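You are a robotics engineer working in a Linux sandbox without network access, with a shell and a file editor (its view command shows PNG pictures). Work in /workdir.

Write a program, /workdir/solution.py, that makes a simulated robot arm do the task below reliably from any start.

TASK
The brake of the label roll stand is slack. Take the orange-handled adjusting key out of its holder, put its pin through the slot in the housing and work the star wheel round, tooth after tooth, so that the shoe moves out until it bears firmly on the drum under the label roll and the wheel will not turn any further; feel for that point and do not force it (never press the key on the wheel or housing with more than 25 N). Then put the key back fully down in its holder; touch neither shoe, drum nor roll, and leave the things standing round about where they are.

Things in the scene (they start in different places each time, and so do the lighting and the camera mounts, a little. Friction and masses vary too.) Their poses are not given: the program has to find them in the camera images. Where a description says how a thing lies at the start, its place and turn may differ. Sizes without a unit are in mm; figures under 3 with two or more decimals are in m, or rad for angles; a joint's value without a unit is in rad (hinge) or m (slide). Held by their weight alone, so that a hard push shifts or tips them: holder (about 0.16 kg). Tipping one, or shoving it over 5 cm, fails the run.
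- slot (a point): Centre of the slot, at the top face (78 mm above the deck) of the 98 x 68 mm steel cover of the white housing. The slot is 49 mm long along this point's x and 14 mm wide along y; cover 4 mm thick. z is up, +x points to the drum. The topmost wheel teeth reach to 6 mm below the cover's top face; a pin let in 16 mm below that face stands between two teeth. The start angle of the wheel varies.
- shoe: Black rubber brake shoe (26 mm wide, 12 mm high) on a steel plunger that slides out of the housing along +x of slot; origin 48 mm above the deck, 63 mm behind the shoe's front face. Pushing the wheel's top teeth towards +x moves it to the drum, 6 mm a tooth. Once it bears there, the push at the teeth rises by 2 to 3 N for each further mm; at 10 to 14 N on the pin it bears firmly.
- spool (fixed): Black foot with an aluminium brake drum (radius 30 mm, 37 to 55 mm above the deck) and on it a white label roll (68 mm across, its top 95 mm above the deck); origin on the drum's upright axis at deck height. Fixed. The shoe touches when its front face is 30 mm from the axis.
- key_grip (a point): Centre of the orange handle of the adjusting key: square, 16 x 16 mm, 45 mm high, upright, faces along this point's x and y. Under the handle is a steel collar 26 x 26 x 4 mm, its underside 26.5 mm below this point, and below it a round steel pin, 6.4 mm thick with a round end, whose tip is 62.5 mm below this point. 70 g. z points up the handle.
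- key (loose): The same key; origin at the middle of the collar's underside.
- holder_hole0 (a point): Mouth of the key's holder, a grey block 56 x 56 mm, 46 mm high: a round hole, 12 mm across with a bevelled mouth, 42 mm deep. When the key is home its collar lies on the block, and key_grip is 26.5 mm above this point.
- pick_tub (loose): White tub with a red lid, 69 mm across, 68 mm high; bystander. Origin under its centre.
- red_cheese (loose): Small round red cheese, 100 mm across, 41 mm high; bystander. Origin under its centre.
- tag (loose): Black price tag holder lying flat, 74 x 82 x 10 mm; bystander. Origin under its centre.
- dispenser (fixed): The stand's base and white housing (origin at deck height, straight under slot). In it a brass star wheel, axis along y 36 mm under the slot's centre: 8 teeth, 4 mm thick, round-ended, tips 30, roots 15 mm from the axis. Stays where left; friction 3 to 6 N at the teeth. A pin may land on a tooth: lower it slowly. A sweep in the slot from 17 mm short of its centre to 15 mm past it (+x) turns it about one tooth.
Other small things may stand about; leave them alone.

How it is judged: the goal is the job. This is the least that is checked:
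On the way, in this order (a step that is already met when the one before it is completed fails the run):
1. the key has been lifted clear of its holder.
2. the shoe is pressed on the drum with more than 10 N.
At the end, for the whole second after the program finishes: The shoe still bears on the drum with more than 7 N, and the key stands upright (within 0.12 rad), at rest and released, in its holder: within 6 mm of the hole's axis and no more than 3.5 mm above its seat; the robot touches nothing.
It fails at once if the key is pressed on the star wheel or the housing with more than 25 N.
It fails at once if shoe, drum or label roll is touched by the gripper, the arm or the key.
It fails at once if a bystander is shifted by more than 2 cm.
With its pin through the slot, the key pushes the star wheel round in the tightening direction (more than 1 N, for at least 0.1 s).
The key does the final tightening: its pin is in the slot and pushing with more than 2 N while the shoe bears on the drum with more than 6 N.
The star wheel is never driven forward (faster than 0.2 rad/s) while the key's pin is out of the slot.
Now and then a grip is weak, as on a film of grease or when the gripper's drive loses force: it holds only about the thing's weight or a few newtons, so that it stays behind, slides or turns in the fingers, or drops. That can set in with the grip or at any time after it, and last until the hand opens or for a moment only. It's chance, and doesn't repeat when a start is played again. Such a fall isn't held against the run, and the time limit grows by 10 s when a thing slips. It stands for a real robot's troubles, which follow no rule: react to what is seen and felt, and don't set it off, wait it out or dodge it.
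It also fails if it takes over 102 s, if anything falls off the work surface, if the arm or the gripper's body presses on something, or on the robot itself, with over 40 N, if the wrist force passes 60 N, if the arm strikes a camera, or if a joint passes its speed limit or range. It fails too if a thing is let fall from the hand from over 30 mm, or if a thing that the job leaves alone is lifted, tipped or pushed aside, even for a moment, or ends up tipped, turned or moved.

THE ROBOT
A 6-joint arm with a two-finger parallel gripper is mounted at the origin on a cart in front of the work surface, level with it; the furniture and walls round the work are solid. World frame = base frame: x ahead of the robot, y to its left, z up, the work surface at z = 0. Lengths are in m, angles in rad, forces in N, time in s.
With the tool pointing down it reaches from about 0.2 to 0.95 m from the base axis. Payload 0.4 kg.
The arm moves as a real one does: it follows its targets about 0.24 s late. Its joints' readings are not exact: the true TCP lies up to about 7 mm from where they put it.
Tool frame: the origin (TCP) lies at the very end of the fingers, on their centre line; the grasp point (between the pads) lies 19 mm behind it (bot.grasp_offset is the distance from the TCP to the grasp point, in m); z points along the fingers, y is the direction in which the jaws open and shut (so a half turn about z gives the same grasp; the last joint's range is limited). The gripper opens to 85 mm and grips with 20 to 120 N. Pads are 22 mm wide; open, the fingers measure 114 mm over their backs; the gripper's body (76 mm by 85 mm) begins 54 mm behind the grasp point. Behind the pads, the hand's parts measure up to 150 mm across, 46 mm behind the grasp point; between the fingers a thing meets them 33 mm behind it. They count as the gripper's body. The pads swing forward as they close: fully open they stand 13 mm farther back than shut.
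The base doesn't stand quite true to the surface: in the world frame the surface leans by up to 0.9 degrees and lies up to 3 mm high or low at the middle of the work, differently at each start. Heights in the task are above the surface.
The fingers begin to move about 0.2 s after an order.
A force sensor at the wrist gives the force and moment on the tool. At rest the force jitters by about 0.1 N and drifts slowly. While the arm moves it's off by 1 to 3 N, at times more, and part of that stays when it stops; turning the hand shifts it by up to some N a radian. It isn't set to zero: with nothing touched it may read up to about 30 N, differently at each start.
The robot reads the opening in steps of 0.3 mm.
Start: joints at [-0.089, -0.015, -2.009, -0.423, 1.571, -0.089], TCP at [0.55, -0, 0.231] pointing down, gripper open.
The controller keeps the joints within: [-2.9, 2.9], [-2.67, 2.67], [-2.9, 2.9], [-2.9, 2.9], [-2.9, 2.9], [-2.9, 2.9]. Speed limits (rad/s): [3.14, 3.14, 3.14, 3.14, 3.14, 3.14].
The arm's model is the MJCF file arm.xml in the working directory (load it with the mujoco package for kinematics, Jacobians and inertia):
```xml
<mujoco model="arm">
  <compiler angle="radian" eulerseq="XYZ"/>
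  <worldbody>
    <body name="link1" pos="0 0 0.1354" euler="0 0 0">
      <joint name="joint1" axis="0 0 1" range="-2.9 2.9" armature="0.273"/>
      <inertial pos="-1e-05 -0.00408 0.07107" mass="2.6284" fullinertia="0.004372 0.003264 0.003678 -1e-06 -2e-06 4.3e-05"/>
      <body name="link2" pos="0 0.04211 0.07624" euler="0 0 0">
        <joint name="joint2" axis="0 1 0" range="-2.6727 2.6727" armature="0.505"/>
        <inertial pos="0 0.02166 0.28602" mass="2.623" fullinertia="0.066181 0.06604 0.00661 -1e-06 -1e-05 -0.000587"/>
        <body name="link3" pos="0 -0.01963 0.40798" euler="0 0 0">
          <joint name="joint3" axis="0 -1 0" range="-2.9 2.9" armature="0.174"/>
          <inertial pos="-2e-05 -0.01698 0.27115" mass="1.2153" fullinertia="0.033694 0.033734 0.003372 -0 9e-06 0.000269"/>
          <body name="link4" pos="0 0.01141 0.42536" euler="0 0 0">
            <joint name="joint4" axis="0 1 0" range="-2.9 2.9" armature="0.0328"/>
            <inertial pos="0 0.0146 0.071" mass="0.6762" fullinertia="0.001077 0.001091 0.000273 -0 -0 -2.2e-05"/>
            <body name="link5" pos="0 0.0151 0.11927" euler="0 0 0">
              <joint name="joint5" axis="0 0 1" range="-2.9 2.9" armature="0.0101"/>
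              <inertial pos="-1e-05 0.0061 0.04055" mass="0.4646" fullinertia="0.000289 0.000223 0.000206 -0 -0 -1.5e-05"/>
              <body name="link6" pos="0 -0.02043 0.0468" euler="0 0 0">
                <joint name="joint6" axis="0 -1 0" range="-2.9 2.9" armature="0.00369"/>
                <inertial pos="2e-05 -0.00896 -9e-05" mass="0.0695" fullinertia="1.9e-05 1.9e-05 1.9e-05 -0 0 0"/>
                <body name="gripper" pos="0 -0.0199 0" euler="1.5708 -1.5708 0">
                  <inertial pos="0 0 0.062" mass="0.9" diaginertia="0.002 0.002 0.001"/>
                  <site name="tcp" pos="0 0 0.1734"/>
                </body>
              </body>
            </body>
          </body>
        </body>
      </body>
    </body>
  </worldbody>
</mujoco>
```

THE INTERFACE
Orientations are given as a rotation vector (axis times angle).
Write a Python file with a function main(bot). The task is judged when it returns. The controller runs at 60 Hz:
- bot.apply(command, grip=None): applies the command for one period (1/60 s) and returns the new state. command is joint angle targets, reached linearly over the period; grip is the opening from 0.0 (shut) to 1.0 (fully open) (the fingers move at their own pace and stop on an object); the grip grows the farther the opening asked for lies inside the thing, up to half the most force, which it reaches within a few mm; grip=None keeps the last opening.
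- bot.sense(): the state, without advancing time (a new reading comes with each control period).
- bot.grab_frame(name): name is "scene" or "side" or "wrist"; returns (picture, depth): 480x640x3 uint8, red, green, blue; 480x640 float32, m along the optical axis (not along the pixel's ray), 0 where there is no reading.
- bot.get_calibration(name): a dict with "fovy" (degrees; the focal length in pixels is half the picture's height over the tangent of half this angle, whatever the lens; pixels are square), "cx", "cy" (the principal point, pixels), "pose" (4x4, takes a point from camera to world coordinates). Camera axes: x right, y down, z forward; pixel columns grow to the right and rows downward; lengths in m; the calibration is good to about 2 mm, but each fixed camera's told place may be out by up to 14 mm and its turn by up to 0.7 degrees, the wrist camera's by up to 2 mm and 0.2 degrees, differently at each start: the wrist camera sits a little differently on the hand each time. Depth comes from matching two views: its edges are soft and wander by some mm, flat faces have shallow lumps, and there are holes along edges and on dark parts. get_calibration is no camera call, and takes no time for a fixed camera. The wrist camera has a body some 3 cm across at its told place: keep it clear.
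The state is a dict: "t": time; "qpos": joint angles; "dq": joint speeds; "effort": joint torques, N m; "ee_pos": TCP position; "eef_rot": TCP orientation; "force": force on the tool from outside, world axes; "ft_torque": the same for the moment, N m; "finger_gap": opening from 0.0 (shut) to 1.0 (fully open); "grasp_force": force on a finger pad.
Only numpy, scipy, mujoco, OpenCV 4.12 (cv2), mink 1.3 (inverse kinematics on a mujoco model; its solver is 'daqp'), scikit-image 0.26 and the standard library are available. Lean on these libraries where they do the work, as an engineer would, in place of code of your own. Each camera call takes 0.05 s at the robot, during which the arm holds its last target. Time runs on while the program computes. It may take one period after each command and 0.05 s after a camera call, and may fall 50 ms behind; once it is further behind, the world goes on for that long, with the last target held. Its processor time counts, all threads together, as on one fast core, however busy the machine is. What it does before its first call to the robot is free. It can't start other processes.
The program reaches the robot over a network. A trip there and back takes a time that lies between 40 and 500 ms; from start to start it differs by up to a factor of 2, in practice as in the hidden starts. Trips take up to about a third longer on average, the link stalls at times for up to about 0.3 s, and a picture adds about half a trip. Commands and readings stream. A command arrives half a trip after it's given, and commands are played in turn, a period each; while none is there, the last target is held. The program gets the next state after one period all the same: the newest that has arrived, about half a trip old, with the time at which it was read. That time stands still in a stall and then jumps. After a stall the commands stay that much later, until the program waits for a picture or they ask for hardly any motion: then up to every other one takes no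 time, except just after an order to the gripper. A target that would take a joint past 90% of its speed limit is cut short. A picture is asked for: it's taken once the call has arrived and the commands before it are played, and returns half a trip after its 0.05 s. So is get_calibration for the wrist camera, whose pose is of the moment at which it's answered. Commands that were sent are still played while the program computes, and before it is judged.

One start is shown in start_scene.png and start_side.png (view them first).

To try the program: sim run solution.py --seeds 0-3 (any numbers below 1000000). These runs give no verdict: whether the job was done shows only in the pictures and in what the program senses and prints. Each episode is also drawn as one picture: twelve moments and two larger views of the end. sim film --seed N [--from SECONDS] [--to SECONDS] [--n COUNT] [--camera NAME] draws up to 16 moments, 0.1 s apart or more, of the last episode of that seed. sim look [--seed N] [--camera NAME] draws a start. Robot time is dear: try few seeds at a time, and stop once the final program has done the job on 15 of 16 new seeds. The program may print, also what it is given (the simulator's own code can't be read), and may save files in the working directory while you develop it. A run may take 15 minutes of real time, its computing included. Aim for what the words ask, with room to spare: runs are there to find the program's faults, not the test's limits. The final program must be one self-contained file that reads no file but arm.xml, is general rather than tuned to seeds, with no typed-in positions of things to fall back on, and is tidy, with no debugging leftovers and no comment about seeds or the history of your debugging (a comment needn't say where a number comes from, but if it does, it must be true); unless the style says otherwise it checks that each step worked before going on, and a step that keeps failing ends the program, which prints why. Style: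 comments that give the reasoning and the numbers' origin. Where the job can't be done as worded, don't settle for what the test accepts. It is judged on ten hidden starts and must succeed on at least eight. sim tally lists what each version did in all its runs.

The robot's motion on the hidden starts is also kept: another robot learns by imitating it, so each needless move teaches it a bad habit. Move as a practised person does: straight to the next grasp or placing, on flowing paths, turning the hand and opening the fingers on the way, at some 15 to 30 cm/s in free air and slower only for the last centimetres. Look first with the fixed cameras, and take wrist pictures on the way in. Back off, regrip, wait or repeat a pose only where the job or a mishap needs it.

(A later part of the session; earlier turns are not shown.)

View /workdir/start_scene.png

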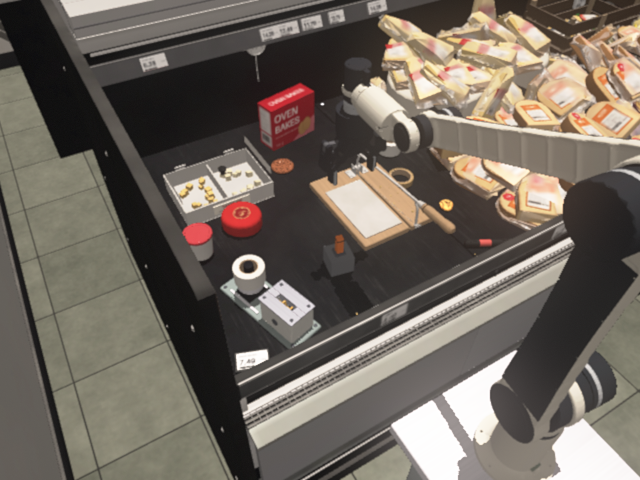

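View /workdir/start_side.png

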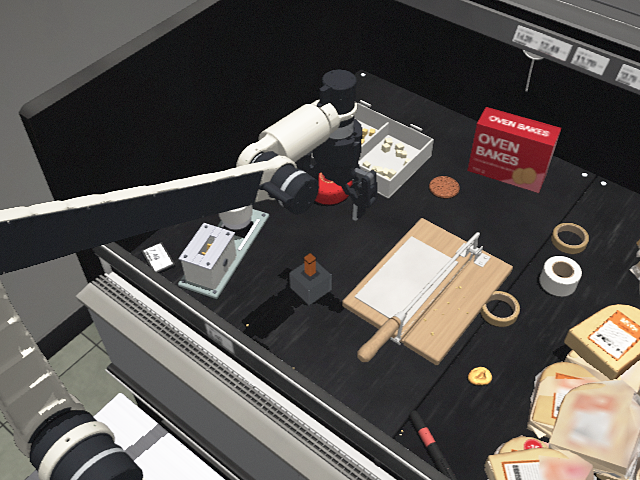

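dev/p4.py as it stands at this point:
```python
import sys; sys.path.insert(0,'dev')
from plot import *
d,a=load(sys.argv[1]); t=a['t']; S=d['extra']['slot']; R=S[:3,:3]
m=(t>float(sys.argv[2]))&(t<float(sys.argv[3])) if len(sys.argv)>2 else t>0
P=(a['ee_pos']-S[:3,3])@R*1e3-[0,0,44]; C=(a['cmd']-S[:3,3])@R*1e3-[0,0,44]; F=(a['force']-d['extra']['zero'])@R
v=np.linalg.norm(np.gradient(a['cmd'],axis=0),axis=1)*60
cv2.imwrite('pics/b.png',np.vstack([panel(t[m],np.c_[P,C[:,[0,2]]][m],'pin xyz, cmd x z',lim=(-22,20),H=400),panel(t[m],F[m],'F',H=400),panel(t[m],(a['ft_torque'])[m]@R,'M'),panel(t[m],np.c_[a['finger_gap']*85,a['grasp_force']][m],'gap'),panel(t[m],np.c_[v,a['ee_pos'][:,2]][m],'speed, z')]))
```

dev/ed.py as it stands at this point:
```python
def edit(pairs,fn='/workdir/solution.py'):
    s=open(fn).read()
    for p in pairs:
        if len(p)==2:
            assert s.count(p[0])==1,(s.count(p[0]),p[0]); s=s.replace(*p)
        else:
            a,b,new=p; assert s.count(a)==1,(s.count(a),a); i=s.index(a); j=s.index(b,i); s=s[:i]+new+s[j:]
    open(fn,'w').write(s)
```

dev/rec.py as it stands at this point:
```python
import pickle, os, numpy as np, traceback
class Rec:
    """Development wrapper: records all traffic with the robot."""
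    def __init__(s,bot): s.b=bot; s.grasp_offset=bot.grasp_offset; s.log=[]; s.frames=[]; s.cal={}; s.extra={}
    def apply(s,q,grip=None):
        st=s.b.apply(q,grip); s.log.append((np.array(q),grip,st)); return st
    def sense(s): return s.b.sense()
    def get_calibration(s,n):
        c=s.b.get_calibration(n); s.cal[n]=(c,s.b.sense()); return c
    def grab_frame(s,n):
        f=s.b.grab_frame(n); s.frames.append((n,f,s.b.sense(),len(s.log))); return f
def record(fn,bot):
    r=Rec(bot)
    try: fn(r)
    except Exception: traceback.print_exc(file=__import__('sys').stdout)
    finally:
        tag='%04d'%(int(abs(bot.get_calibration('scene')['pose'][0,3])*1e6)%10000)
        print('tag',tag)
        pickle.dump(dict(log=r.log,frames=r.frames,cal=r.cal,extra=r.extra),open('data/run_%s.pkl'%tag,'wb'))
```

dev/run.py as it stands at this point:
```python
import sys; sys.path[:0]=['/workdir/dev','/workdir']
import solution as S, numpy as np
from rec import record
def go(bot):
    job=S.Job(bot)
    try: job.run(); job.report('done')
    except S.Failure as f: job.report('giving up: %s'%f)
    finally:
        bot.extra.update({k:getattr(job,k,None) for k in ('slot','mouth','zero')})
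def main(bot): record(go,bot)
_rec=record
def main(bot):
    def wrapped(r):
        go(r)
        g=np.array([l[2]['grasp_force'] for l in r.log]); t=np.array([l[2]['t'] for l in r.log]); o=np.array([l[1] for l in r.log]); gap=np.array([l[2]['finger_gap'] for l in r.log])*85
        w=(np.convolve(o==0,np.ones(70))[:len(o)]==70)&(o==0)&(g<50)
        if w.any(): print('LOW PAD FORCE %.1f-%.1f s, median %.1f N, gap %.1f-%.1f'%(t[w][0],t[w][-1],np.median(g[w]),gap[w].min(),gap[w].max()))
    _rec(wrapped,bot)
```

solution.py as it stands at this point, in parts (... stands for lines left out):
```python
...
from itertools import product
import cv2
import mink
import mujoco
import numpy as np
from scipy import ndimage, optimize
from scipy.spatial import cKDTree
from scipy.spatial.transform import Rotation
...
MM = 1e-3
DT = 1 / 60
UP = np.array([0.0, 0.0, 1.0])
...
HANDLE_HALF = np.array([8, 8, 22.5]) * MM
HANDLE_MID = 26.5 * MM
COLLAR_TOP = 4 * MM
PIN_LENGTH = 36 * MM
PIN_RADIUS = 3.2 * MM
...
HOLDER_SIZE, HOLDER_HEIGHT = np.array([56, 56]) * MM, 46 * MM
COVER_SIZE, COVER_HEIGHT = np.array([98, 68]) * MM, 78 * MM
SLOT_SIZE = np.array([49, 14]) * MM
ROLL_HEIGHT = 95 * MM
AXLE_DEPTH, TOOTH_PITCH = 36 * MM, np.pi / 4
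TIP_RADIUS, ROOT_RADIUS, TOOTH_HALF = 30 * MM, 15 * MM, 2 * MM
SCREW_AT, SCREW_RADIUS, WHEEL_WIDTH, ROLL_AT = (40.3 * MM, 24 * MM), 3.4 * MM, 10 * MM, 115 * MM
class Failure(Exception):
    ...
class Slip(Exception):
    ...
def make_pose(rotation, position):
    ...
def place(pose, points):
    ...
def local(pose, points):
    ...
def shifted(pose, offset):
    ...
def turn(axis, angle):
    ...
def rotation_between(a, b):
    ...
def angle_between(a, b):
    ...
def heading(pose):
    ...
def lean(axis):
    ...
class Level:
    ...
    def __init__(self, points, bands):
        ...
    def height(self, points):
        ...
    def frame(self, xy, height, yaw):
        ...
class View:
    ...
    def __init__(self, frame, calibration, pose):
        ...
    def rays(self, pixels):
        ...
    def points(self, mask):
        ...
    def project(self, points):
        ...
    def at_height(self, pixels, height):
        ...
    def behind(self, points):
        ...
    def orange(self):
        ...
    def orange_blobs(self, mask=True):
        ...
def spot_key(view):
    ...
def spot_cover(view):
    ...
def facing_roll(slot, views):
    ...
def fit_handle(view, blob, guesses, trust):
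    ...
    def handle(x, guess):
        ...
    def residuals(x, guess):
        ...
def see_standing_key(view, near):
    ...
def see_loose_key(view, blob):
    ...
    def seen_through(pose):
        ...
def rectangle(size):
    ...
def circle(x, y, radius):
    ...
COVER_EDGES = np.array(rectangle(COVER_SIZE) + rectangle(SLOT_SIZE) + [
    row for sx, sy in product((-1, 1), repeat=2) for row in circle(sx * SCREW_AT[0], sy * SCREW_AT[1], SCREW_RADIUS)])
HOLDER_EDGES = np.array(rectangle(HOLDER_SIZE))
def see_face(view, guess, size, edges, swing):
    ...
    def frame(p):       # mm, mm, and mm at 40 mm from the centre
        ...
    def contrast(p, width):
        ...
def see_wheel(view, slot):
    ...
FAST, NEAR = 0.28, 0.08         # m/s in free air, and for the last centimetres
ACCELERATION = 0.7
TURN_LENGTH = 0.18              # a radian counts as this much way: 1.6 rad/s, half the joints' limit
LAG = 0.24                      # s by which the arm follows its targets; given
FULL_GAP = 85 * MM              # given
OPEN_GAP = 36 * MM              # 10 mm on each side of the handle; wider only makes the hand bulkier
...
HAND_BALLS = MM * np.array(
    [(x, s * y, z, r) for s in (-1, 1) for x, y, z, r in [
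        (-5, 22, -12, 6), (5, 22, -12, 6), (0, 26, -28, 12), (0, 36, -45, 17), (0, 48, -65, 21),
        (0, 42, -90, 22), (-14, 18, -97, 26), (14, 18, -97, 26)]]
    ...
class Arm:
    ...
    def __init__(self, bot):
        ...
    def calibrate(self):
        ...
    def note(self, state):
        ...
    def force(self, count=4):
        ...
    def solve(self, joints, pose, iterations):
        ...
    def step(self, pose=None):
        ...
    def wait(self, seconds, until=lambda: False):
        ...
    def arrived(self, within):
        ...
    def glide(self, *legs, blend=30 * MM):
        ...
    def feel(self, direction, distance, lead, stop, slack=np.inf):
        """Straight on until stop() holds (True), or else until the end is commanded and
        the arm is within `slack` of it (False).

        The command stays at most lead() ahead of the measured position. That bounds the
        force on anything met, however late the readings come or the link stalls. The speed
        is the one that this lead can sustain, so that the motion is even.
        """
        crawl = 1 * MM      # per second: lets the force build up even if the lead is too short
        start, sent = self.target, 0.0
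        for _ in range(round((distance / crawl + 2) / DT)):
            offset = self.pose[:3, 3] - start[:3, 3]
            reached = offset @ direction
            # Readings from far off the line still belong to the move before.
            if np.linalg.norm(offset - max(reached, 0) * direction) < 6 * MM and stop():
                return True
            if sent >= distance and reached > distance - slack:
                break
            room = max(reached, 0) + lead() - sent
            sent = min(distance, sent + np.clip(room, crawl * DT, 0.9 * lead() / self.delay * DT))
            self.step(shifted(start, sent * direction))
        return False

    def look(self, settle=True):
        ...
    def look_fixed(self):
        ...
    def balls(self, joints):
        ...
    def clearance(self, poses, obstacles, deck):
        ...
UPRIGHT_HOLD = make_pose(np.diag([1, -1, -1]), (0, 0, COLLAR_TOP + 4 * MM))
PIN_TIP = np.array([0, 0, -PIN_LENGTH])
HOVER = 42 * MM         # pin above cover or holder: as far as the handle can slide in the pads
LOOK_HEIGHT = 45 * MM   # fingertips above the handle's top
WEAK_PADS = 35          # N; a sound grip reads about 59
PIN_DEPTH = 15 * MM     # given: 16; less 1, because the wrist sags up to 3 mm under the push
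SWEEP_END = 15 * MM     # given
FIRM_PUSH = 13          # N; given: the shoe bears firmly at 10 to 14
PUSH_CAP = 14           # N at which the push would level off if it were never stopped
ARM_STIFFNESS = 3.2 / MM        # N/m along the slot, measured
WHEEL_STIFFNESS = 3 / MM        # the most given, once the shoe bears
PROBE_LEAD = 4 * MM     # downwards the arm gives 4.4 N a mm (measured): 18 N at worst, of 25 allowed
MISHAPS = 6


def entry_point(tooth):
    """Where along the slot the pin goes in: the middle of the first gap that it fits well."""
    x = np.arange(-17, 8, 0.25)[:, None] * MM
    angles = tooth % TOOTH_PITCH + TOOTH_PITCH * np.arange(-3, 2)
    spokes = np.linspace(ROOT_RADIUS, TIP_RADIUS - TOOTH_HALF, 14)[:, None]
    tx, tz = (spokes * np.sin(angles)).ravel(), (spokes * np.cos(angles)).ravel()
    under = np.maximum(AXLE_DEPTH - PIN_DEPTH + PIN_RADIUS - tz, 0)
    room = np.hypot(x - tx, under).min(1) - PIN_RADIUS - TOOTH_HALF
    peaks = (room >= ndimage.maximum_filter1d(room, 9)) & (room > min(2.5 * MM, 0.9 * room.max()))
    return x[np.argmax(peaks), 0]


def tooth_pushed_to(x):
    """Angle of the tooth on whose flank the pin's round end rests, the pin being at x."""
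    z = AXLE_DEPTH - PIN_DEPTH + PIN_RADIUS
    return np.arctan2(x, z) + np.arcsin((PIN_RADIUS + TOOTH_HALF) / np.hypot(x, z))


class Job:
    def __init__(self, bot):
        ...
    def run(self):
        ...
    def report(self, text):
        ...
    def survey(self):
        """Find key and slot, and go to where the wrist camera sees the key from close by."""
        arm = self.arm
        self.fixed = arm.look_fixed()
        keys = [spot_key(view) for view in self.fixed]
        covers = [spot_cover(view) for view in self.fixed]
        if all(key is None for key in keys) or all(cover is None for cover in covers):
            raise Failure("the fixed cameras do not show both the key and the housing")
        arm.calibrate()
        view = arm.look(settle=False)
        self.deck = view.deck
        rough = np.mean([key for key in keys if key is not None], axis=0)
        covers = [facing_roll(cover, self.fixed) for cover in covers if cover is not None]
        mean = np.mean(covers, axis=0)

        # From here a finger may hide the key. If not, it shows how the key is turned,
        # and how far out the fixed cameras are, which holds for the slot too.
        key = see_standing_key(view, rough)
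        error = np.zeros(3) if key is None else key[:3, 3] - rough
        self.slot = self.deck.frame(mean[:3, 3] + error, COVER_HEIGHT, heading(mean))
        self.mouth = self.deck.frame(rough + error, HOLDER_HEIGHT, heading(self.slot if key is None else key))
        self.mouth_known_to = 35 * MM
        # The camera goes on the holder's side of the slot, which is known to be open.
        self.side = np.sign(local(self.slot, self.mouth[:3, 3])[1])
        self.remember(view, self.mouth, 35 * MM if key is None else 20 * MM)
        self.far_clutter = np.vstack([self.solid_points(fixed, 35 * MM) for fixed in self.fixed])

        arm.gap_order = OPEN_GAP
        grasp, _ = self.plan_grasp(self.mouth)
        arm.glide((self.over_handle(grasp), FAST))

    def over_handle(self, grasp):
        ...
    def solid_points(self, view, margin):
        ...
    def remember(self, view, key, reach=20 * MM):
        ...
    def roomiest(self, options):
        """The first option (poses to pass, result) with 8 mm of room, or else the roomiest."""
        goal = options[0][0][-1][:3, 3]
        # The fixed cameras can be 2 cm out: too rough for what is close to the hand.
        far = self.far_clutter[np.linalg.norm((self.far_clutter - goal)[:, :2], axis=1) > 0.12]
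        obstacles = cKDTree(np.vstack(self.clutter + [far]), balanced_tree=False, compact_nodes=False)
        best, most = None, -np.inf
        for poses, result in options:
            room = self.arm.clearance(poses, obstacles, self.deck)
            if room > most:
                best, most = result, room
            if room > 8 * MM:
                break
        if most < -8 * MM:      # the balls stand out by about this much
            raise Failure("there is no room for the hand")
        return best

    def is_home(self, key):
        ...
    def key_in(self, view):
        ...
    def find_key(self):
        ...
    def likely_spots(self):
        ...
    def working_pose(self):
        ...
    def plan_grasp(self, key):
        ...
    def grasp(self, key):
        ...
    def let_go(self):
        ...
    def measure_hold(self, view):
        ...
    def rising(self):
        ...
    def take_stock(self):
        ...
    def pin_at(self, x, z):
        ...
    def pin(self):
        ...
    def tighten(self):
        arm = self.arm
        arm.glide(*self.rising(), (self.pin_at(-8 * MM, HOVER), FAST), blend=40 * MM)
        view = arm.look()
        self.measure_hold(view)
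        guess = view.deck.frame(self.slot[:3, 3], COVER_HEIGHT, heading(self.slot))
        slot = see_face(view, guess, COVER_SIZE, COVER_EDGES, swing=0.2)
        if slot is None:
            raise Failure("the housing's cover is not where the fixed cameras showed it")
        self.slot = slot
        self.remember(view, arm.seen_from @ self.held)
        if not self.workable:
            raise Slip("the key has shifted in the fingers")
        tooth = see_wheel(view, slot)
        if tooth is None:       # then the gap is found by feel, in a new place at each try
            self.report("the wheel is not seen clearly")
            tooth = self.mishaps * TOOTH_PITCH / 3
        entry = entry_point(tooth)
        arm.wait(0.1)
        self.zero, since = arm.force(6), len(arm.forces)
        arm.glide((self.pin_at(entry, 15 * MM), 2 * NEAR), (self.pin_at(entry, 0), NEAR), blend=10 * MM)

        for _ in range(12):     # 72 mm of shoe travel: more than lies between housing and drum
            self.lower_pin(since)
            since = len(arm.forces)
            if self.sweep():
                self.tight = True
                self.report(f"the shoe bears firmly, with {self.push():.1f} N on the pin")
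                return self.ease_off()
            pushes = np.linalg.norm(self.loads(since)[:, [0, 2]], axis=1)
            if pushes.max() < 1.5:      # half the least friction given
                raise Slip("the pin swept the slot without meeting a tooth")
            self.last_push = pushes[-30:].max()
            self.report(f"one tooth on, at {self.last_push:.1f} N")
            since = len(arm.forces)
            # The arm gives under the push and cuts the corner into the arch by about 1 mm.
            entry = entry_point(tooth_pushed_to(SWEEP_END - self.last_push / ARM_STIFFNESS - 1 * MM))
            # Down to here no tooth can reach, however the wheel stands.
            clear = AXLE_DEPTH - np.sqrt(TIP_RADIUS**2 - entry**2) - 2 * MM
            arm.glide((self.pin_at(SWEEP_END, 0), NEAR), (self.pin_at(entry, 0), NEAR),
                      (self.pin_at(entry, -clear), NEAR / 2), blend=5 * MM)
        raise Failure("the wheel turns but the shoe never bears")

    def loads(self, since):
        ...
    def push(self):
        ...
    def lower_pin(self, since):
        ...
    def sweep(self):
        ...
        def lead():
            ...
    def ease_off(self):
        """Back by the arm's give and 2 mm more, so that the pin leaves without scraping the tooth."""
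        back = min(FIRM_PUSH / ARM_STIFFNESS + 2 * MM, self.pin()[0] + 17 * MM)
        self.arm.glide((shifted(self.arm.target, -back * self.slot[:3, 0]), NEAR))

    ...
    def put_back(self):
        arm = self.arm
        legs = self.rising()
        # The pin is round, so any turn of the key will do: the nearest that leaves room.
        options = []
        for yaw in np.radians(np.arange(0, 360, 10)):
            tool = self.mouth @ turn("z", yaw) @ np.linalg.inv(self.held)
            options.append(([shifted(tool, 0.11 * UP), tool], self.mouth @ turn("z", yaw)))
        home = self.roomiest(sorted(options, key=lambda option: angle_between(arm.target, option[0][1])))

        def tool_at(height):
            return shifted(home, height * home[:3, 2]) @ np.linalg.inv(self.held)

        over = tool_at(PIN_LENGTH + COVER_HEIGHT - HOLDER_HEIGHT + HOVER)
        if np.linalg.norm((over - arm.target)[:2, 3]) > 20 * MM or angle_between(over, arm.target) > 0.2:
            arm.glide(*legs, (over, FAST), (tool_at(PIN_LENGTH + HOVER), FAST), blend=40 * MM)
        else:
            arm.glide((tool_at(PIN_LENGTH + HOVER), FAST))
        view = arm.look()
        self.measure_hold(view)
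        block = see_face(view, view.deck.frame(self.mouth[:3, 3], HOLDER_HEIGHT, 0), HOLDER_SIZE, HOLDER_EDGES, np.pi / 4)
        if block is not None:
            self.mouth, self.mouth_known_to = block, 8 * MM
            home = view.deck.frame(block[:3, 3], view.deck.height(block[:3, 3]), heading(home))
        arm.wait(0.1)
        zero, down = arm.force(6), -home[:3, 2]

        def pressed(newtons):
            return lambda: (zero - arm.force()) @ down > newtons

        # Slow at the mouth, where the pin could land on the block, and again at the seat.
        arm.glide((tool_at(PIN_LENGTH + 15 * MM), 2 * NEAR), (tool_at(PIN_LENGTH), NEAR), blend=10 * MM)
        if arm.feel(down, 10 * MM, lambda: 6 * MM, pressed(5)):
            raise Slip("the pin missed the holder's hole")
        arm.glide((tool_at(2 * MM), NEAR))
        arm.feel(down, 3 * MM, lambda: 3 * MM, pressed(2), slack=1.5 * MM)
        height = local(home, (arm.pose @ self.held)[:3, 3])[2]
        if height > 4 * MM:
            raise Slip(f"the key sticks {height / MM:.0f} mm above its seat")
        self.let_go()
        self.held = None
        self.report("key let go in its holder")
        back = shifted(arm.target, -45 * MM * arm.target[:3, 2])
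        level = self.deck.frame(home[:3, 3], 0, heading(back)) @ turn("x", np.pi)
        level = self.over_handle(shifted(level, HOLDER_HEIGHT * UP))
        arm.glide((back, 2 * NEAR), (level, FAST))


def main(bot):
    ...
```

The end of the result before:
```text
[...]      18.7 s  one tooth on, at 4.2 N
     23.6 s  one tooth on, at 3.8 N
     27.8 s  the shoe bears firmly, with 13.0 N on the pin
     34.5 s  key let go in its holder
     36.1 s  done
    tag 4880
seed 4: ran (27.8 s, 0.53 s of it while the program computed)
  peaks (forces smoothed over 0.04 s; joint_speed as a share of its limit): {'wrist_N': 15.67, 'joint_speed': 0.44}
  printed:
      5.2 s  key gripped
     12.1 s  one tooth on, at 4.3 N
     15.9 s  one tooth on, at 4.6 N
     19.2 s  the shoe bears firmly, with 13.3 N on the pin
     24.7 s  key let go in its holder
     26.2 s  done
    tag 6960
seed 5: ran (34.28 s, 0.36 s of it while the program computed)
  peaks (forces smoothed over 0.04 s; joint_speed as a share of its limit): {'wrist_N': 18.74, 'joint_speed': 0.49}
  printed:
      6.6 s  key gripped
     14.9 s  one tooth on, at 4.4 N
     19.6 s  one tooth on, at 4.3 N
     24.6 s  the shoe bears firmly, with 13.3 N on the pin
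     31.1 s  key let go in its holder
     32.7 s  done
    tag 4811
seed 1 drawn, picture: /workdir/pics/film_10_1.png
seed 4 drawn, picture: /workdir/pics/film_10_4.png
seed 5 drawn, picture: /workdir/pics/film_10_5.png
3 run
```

```bash
cd /workdir; python dev/p4.py 4811
```

View /workdir/pics/b.png

View /workdir/pics/film_10_5.png

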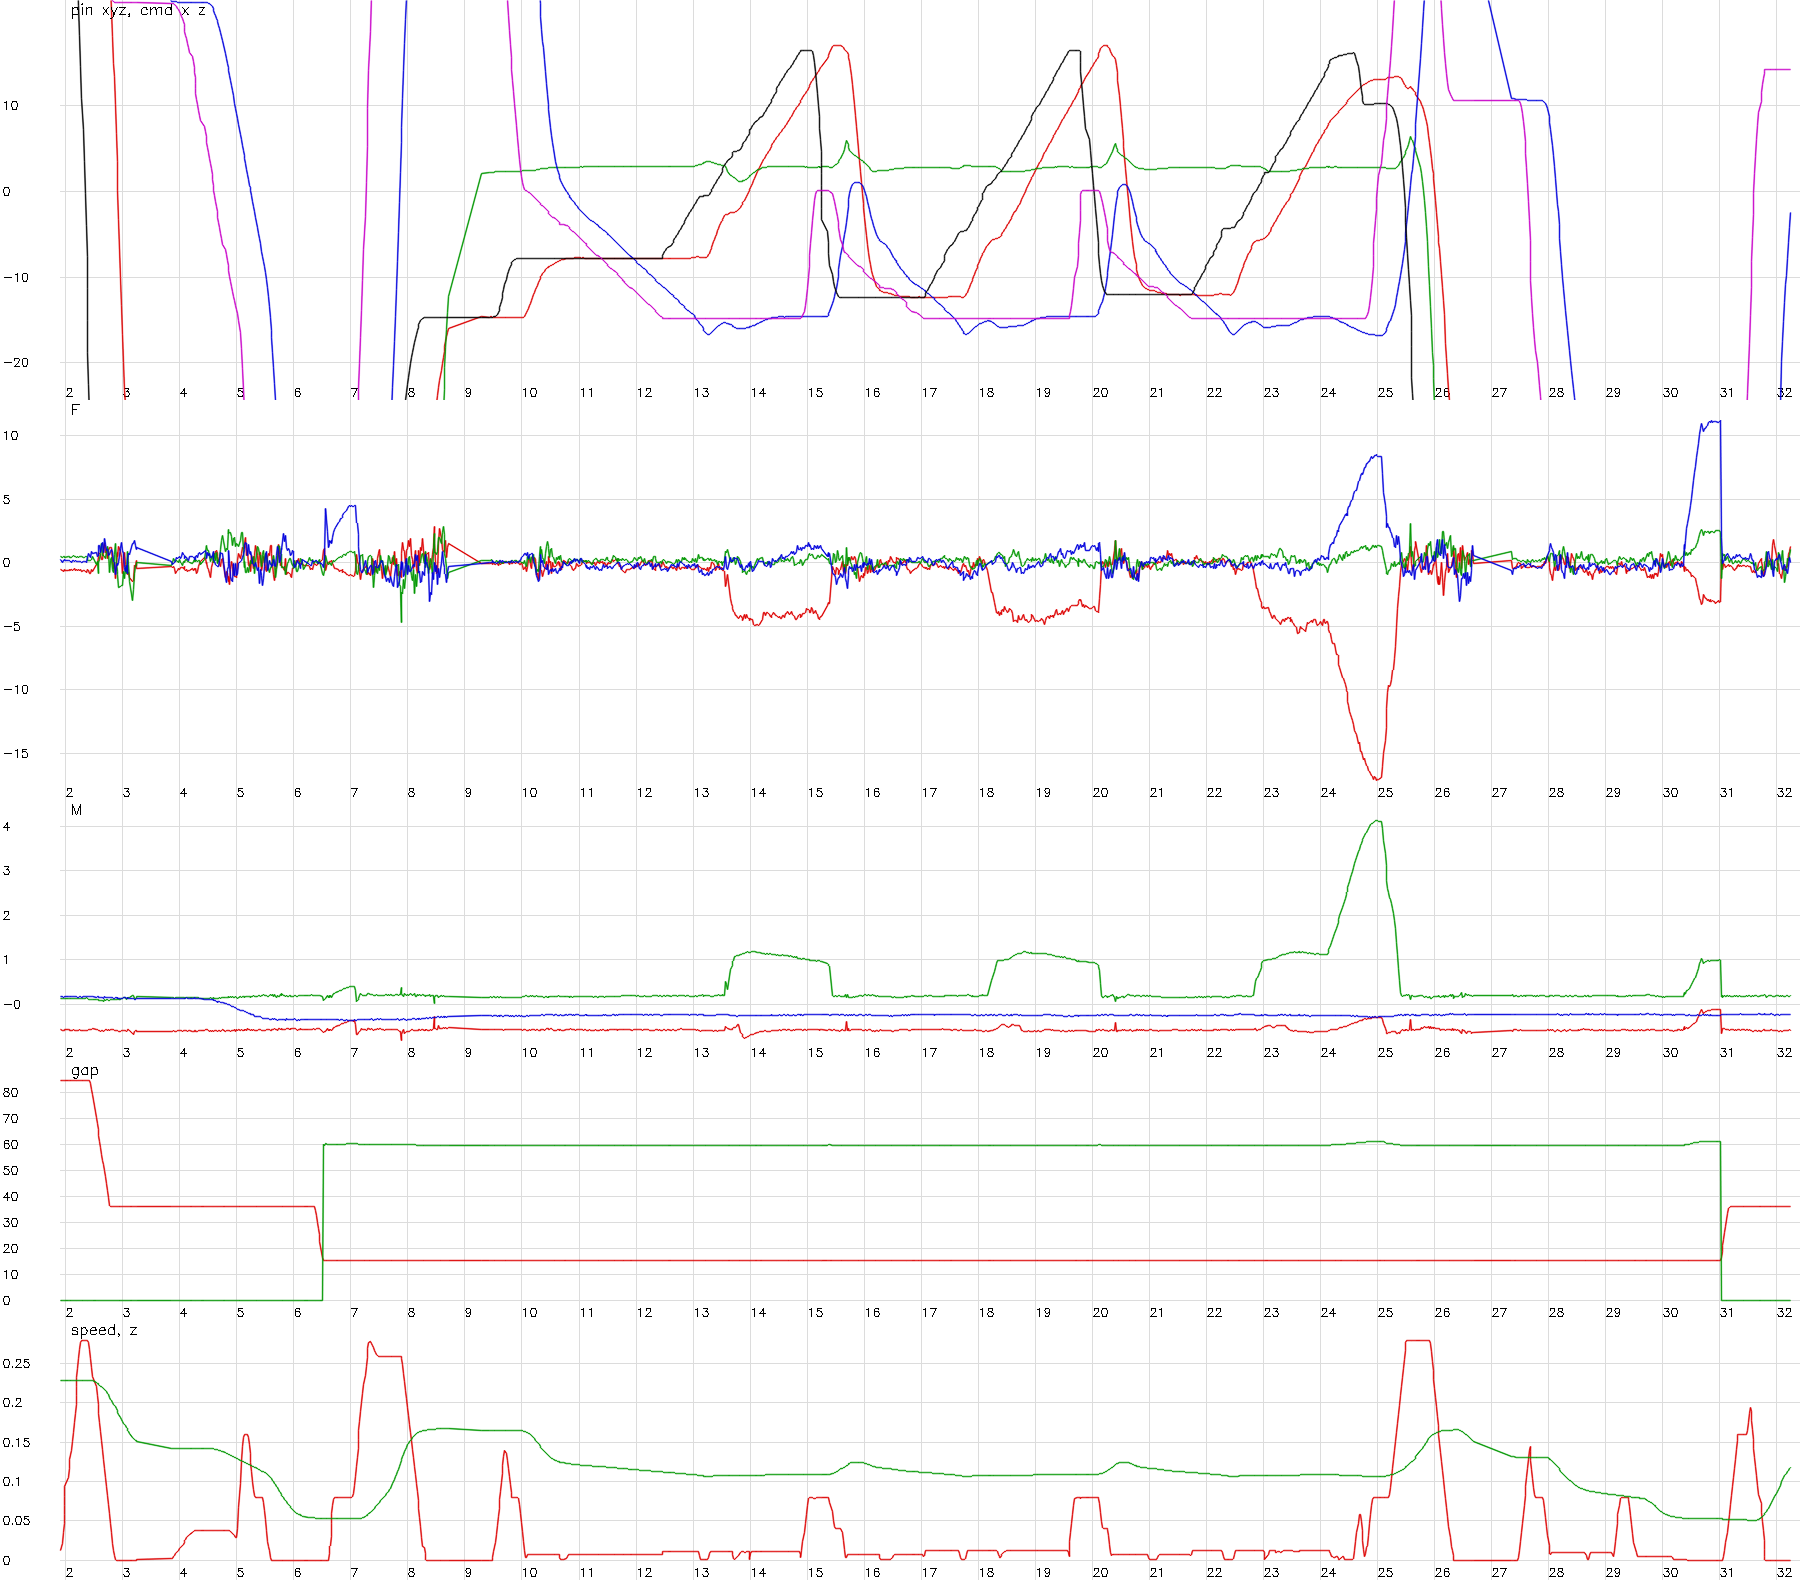

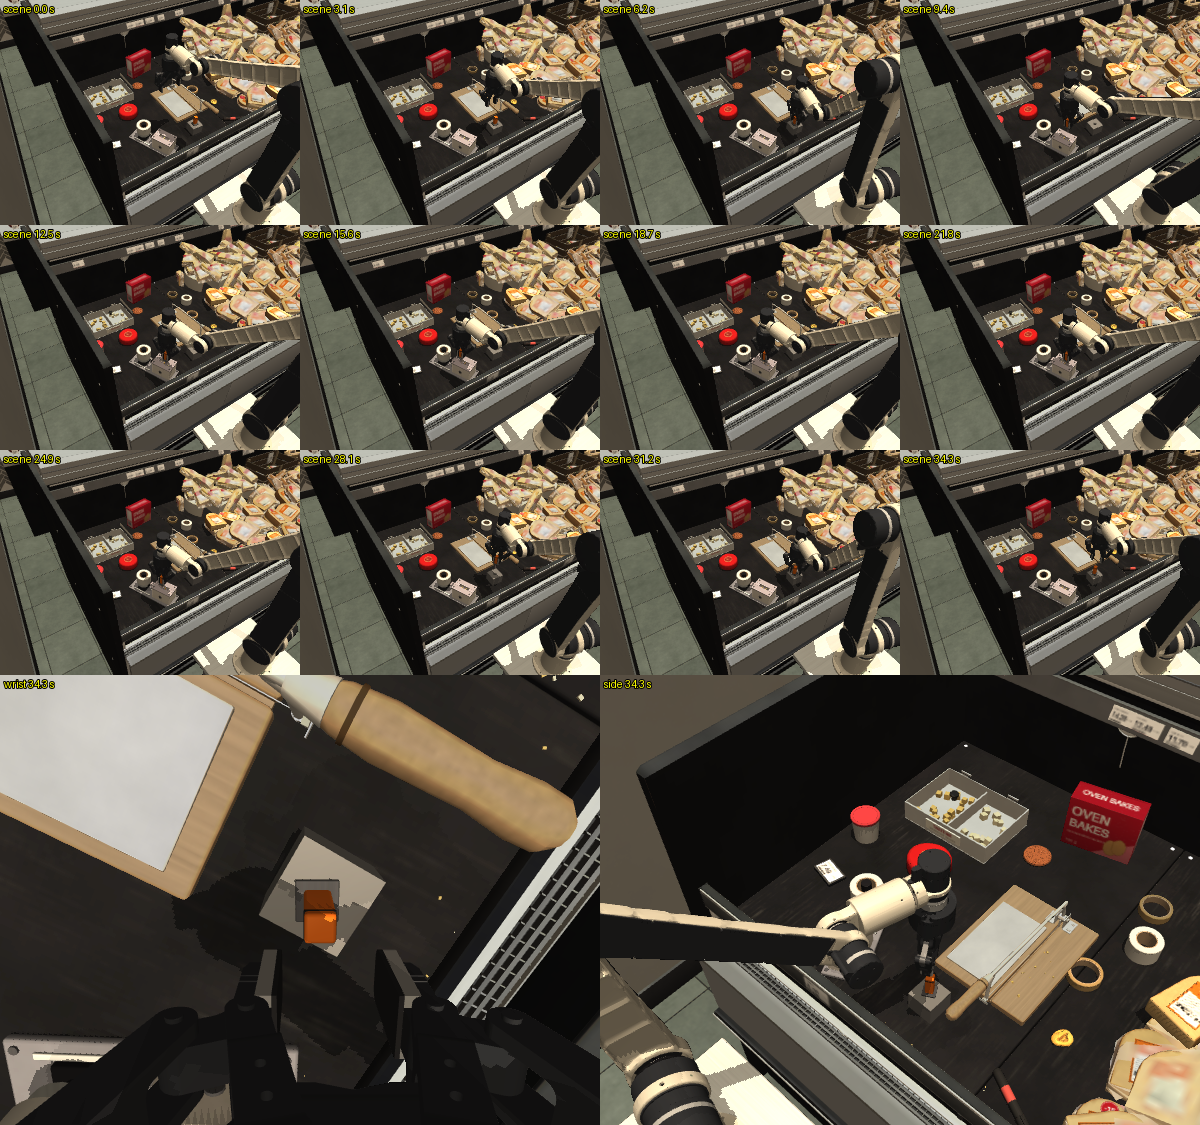

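```bash
cd /workdir; python - <<'E'
import sys; sys.path.insert(0,'dev')
from ed import edit
edit([
("PUSH_CAP = 14 ","PROBE_LEAD = 4",'''PUSH_CAP = 14           # N at which the push would level off if it were never stopped
ARM_STIFFNESS = 5 / MM      # N/m along the slot; measured 3 to 5 N a mm, with the pose and the tooth's angle
WHEEL_STIFFNESS = 4 / MM    # once the shoe bears; given 2 to 3 N a mm, measured 4 late in a sweep
'''),
("crawl = 1 * MM      #","crawl = 0.8 * MM    #"),
('''            # The arm gives under the push and cuts''','''            # Down to here''','''            entry = entry_point(tooth_pushed_to(SWEEP_END - self.last_push / ARM_STIFFNESS))
'''),
('''            arm.glide((self.pin_at(SWEEP_END, 0), NEAR)''','''        raise Failure("the wheel turns''','''            # Any faster, and the joints' unequal lags swing the pin against the slot's side.
            arm.glide((self.pin_at(SWEEP_END, 0), 0.05), (self.pin_at(entry, 0), NEAR),
                      (self.pin_at(entry, -clear), 0.04), blend=5 * MM)
'''),
('''    """Where along the slot the pin goes in: the middle of the first gap that it fits well."""''','''    """Where along the slot the pin goes in: in the first gap that it fits well, 3.5 mm
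    behind the next tooth if there is that much room, and else in the middle."""'''),
("    peaks = (room >=","def tooth_pushed_to",'''    room = np.minimum(room, 3.5 * MM)
    last_best = (room[:-1] > room[1:]) & (room[:-1] >= min(2.5 * MM, room.max()))
    return x[np.argmax(last_best), 0]


'''),
("back = min(FIRM_PUSH / ARM_STIFFNESS + 2 * MM,","back = min(6 * MM,"),
("Back by the arm's give and 2 mm more, so that","Back by the arm's give (4 mm) and a little more, so that"),
('''        arm.glide((tool_at(2 * MM), NEAR))
        arm.feel(down, 3 * MM, lambda: 3 * MM, pressed(2), slack=1.5 * MM)''','''        arm.glide((tool_at(3 * MM), NEAR))
        arm.feel(down, 3 * MM, lambda: 3 * MM, pressed(2), slack=2 * MM)'''),
("        # From here a finger may hide","        self.far_clutter",'''        # Key or holder (a finger may hide the key from here) show about how the hand must be
        # turned, and how far out the fixed cameras are, which holds for the slot too.
        guess = self.deck.frame(rough, HOLDER_HEIGHT, 0)
        self.mouth = see_standing_key(view, rough)
        if self.mouth is None:
            self.mouth = see_face(view, guess, HOLDER_SIZE, HOLDER_EDGES, swing=np.pi / 4)
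        self.mouth_known_to = 35 * MM if self.mouth is None else 10 * MM
        if self.mouth is None:
            self.mouth = guess
        self.slot = self.deck.frame(mean[:3, 3] + self.mouth[:3, 3] - rough, COVER_HEIGHT, heading(mean))
        # The camera goes on the holder's side of the slot, which is known to be open.
        self.side = np.sign(local(self.slot, self.mouth[:3, 3])[1])
        self.remember(view, self.mouth, 12 * MM + self.mouth_known_to)
'''),
("self.mouth, self.mouth_known_to = block, 8 * MM","self.mouth, self.mouth_known_to = block, 10 * MM"),
])
E
python -c "
from solution import *
print([(a,round(entry_point(np.radians(a))*1e3,1)) for a in range(0,45,2)], np.degrees(tooth_pushed_to(.014)))"
cat > dev/fault.py <<'E'
"""Development only: makes the key slip or drop by loosening the fingers behind the program's back."""
import sys,os,json; sys.path[:0]=['/workdir/dev','/workdir']
import solution as S, numpy as np
from rec import record
def main(bot):
    cfg=json.load(open('/workdir/dev/fault.json'))
    def go(r):
        job=S.Job(r); st=dict(n=None,done=False); ap=r.apply; rep=job.report
        def report(text):
            rep(text)
            if st['n'] is None and text.startswith(cfg['after']): st['n']=0
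        job.report=report
        def apply(q,grip=None):
            if st['n'] is not None:
                st['n']+=1
                if cfg['delay']*60<st['n']<=(cfg['delay']+cfg['dur'])*60 and grip==0:
                    grip=cfg['gap']/85
            return ap(q,grip)
        r.apply=apply
        try: job.run(); job.report('done')
        except S.Failure as f: job.report('giving up: %s'%f)
        finally: r.extra.update({k:getattr(job,k,None) for k in ('slot','mouth','zero')})
    record(go,bot)
E
echo '{"after":"key gripped","delay":1.0,"dur":0.5,"gap":17.5}' > dev/fault.json; sim run dev/fault.py --seeds 5
```

```text
[(0, np.float64(-8.8)), (2, np.float64(-8.0)), (4, np.float64(-7.2)), (6, np.float64(-6.2)), (8, np.float64(-5.5)), (10, np.float64(-4.8)), (12, np.float64(-3.8)), (14, np.float64(-3.0)), (16, np.float64(-2.3)), (18, np.float64(-1.5)), (20, np.float64(-0.5)), (22, np.float64(0.2)), (24, np.float64(1.2)), (26, np.float64(-17.0)), (28, np.float64(-17.0)), (30, np.float64(-16.0)), (32, np.float64(-15.0)), (34, np.float64(-14.2)), (36, np.float64(-13.2)), (38, np.float64(-12.2)), (40, np.float64(-11.2)), (42, np.float64(-10.2)), (44, np.float64(-9.2))] 40.7690293958907
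seed 5: ran (50.2 s, 1.56 s of it while the program computed)
  peaks (forces smoothed over 0.04 s; joint_speed as a share of its limit): {'wrist_N': 11.91, 'joint_speed': 0.78}
  printed:
      6.1 s  key gripped
      8.9 s  mishap: the key is not seen between the fingers
     19.1 s  key gripped
     23.9 s  mishap: the pin missed the holder's hole
     28.7 s  mishap: the pin missed the holder's hole
     33.6 s  mishap: the pin missed the holder's hole
     38.6 s  mishap: the pin missed the holder's hole
     43.5 s  mishap: the pin missed the holder's hole
     48.5 s  mishap: the pin missed the holder's hole
     48.5 s  giving up: the key keeps slipping or will not go where it should
    tag 4811
seed 5 drawn, picture: /workdir/pics/film_11_5.png
1 run
```

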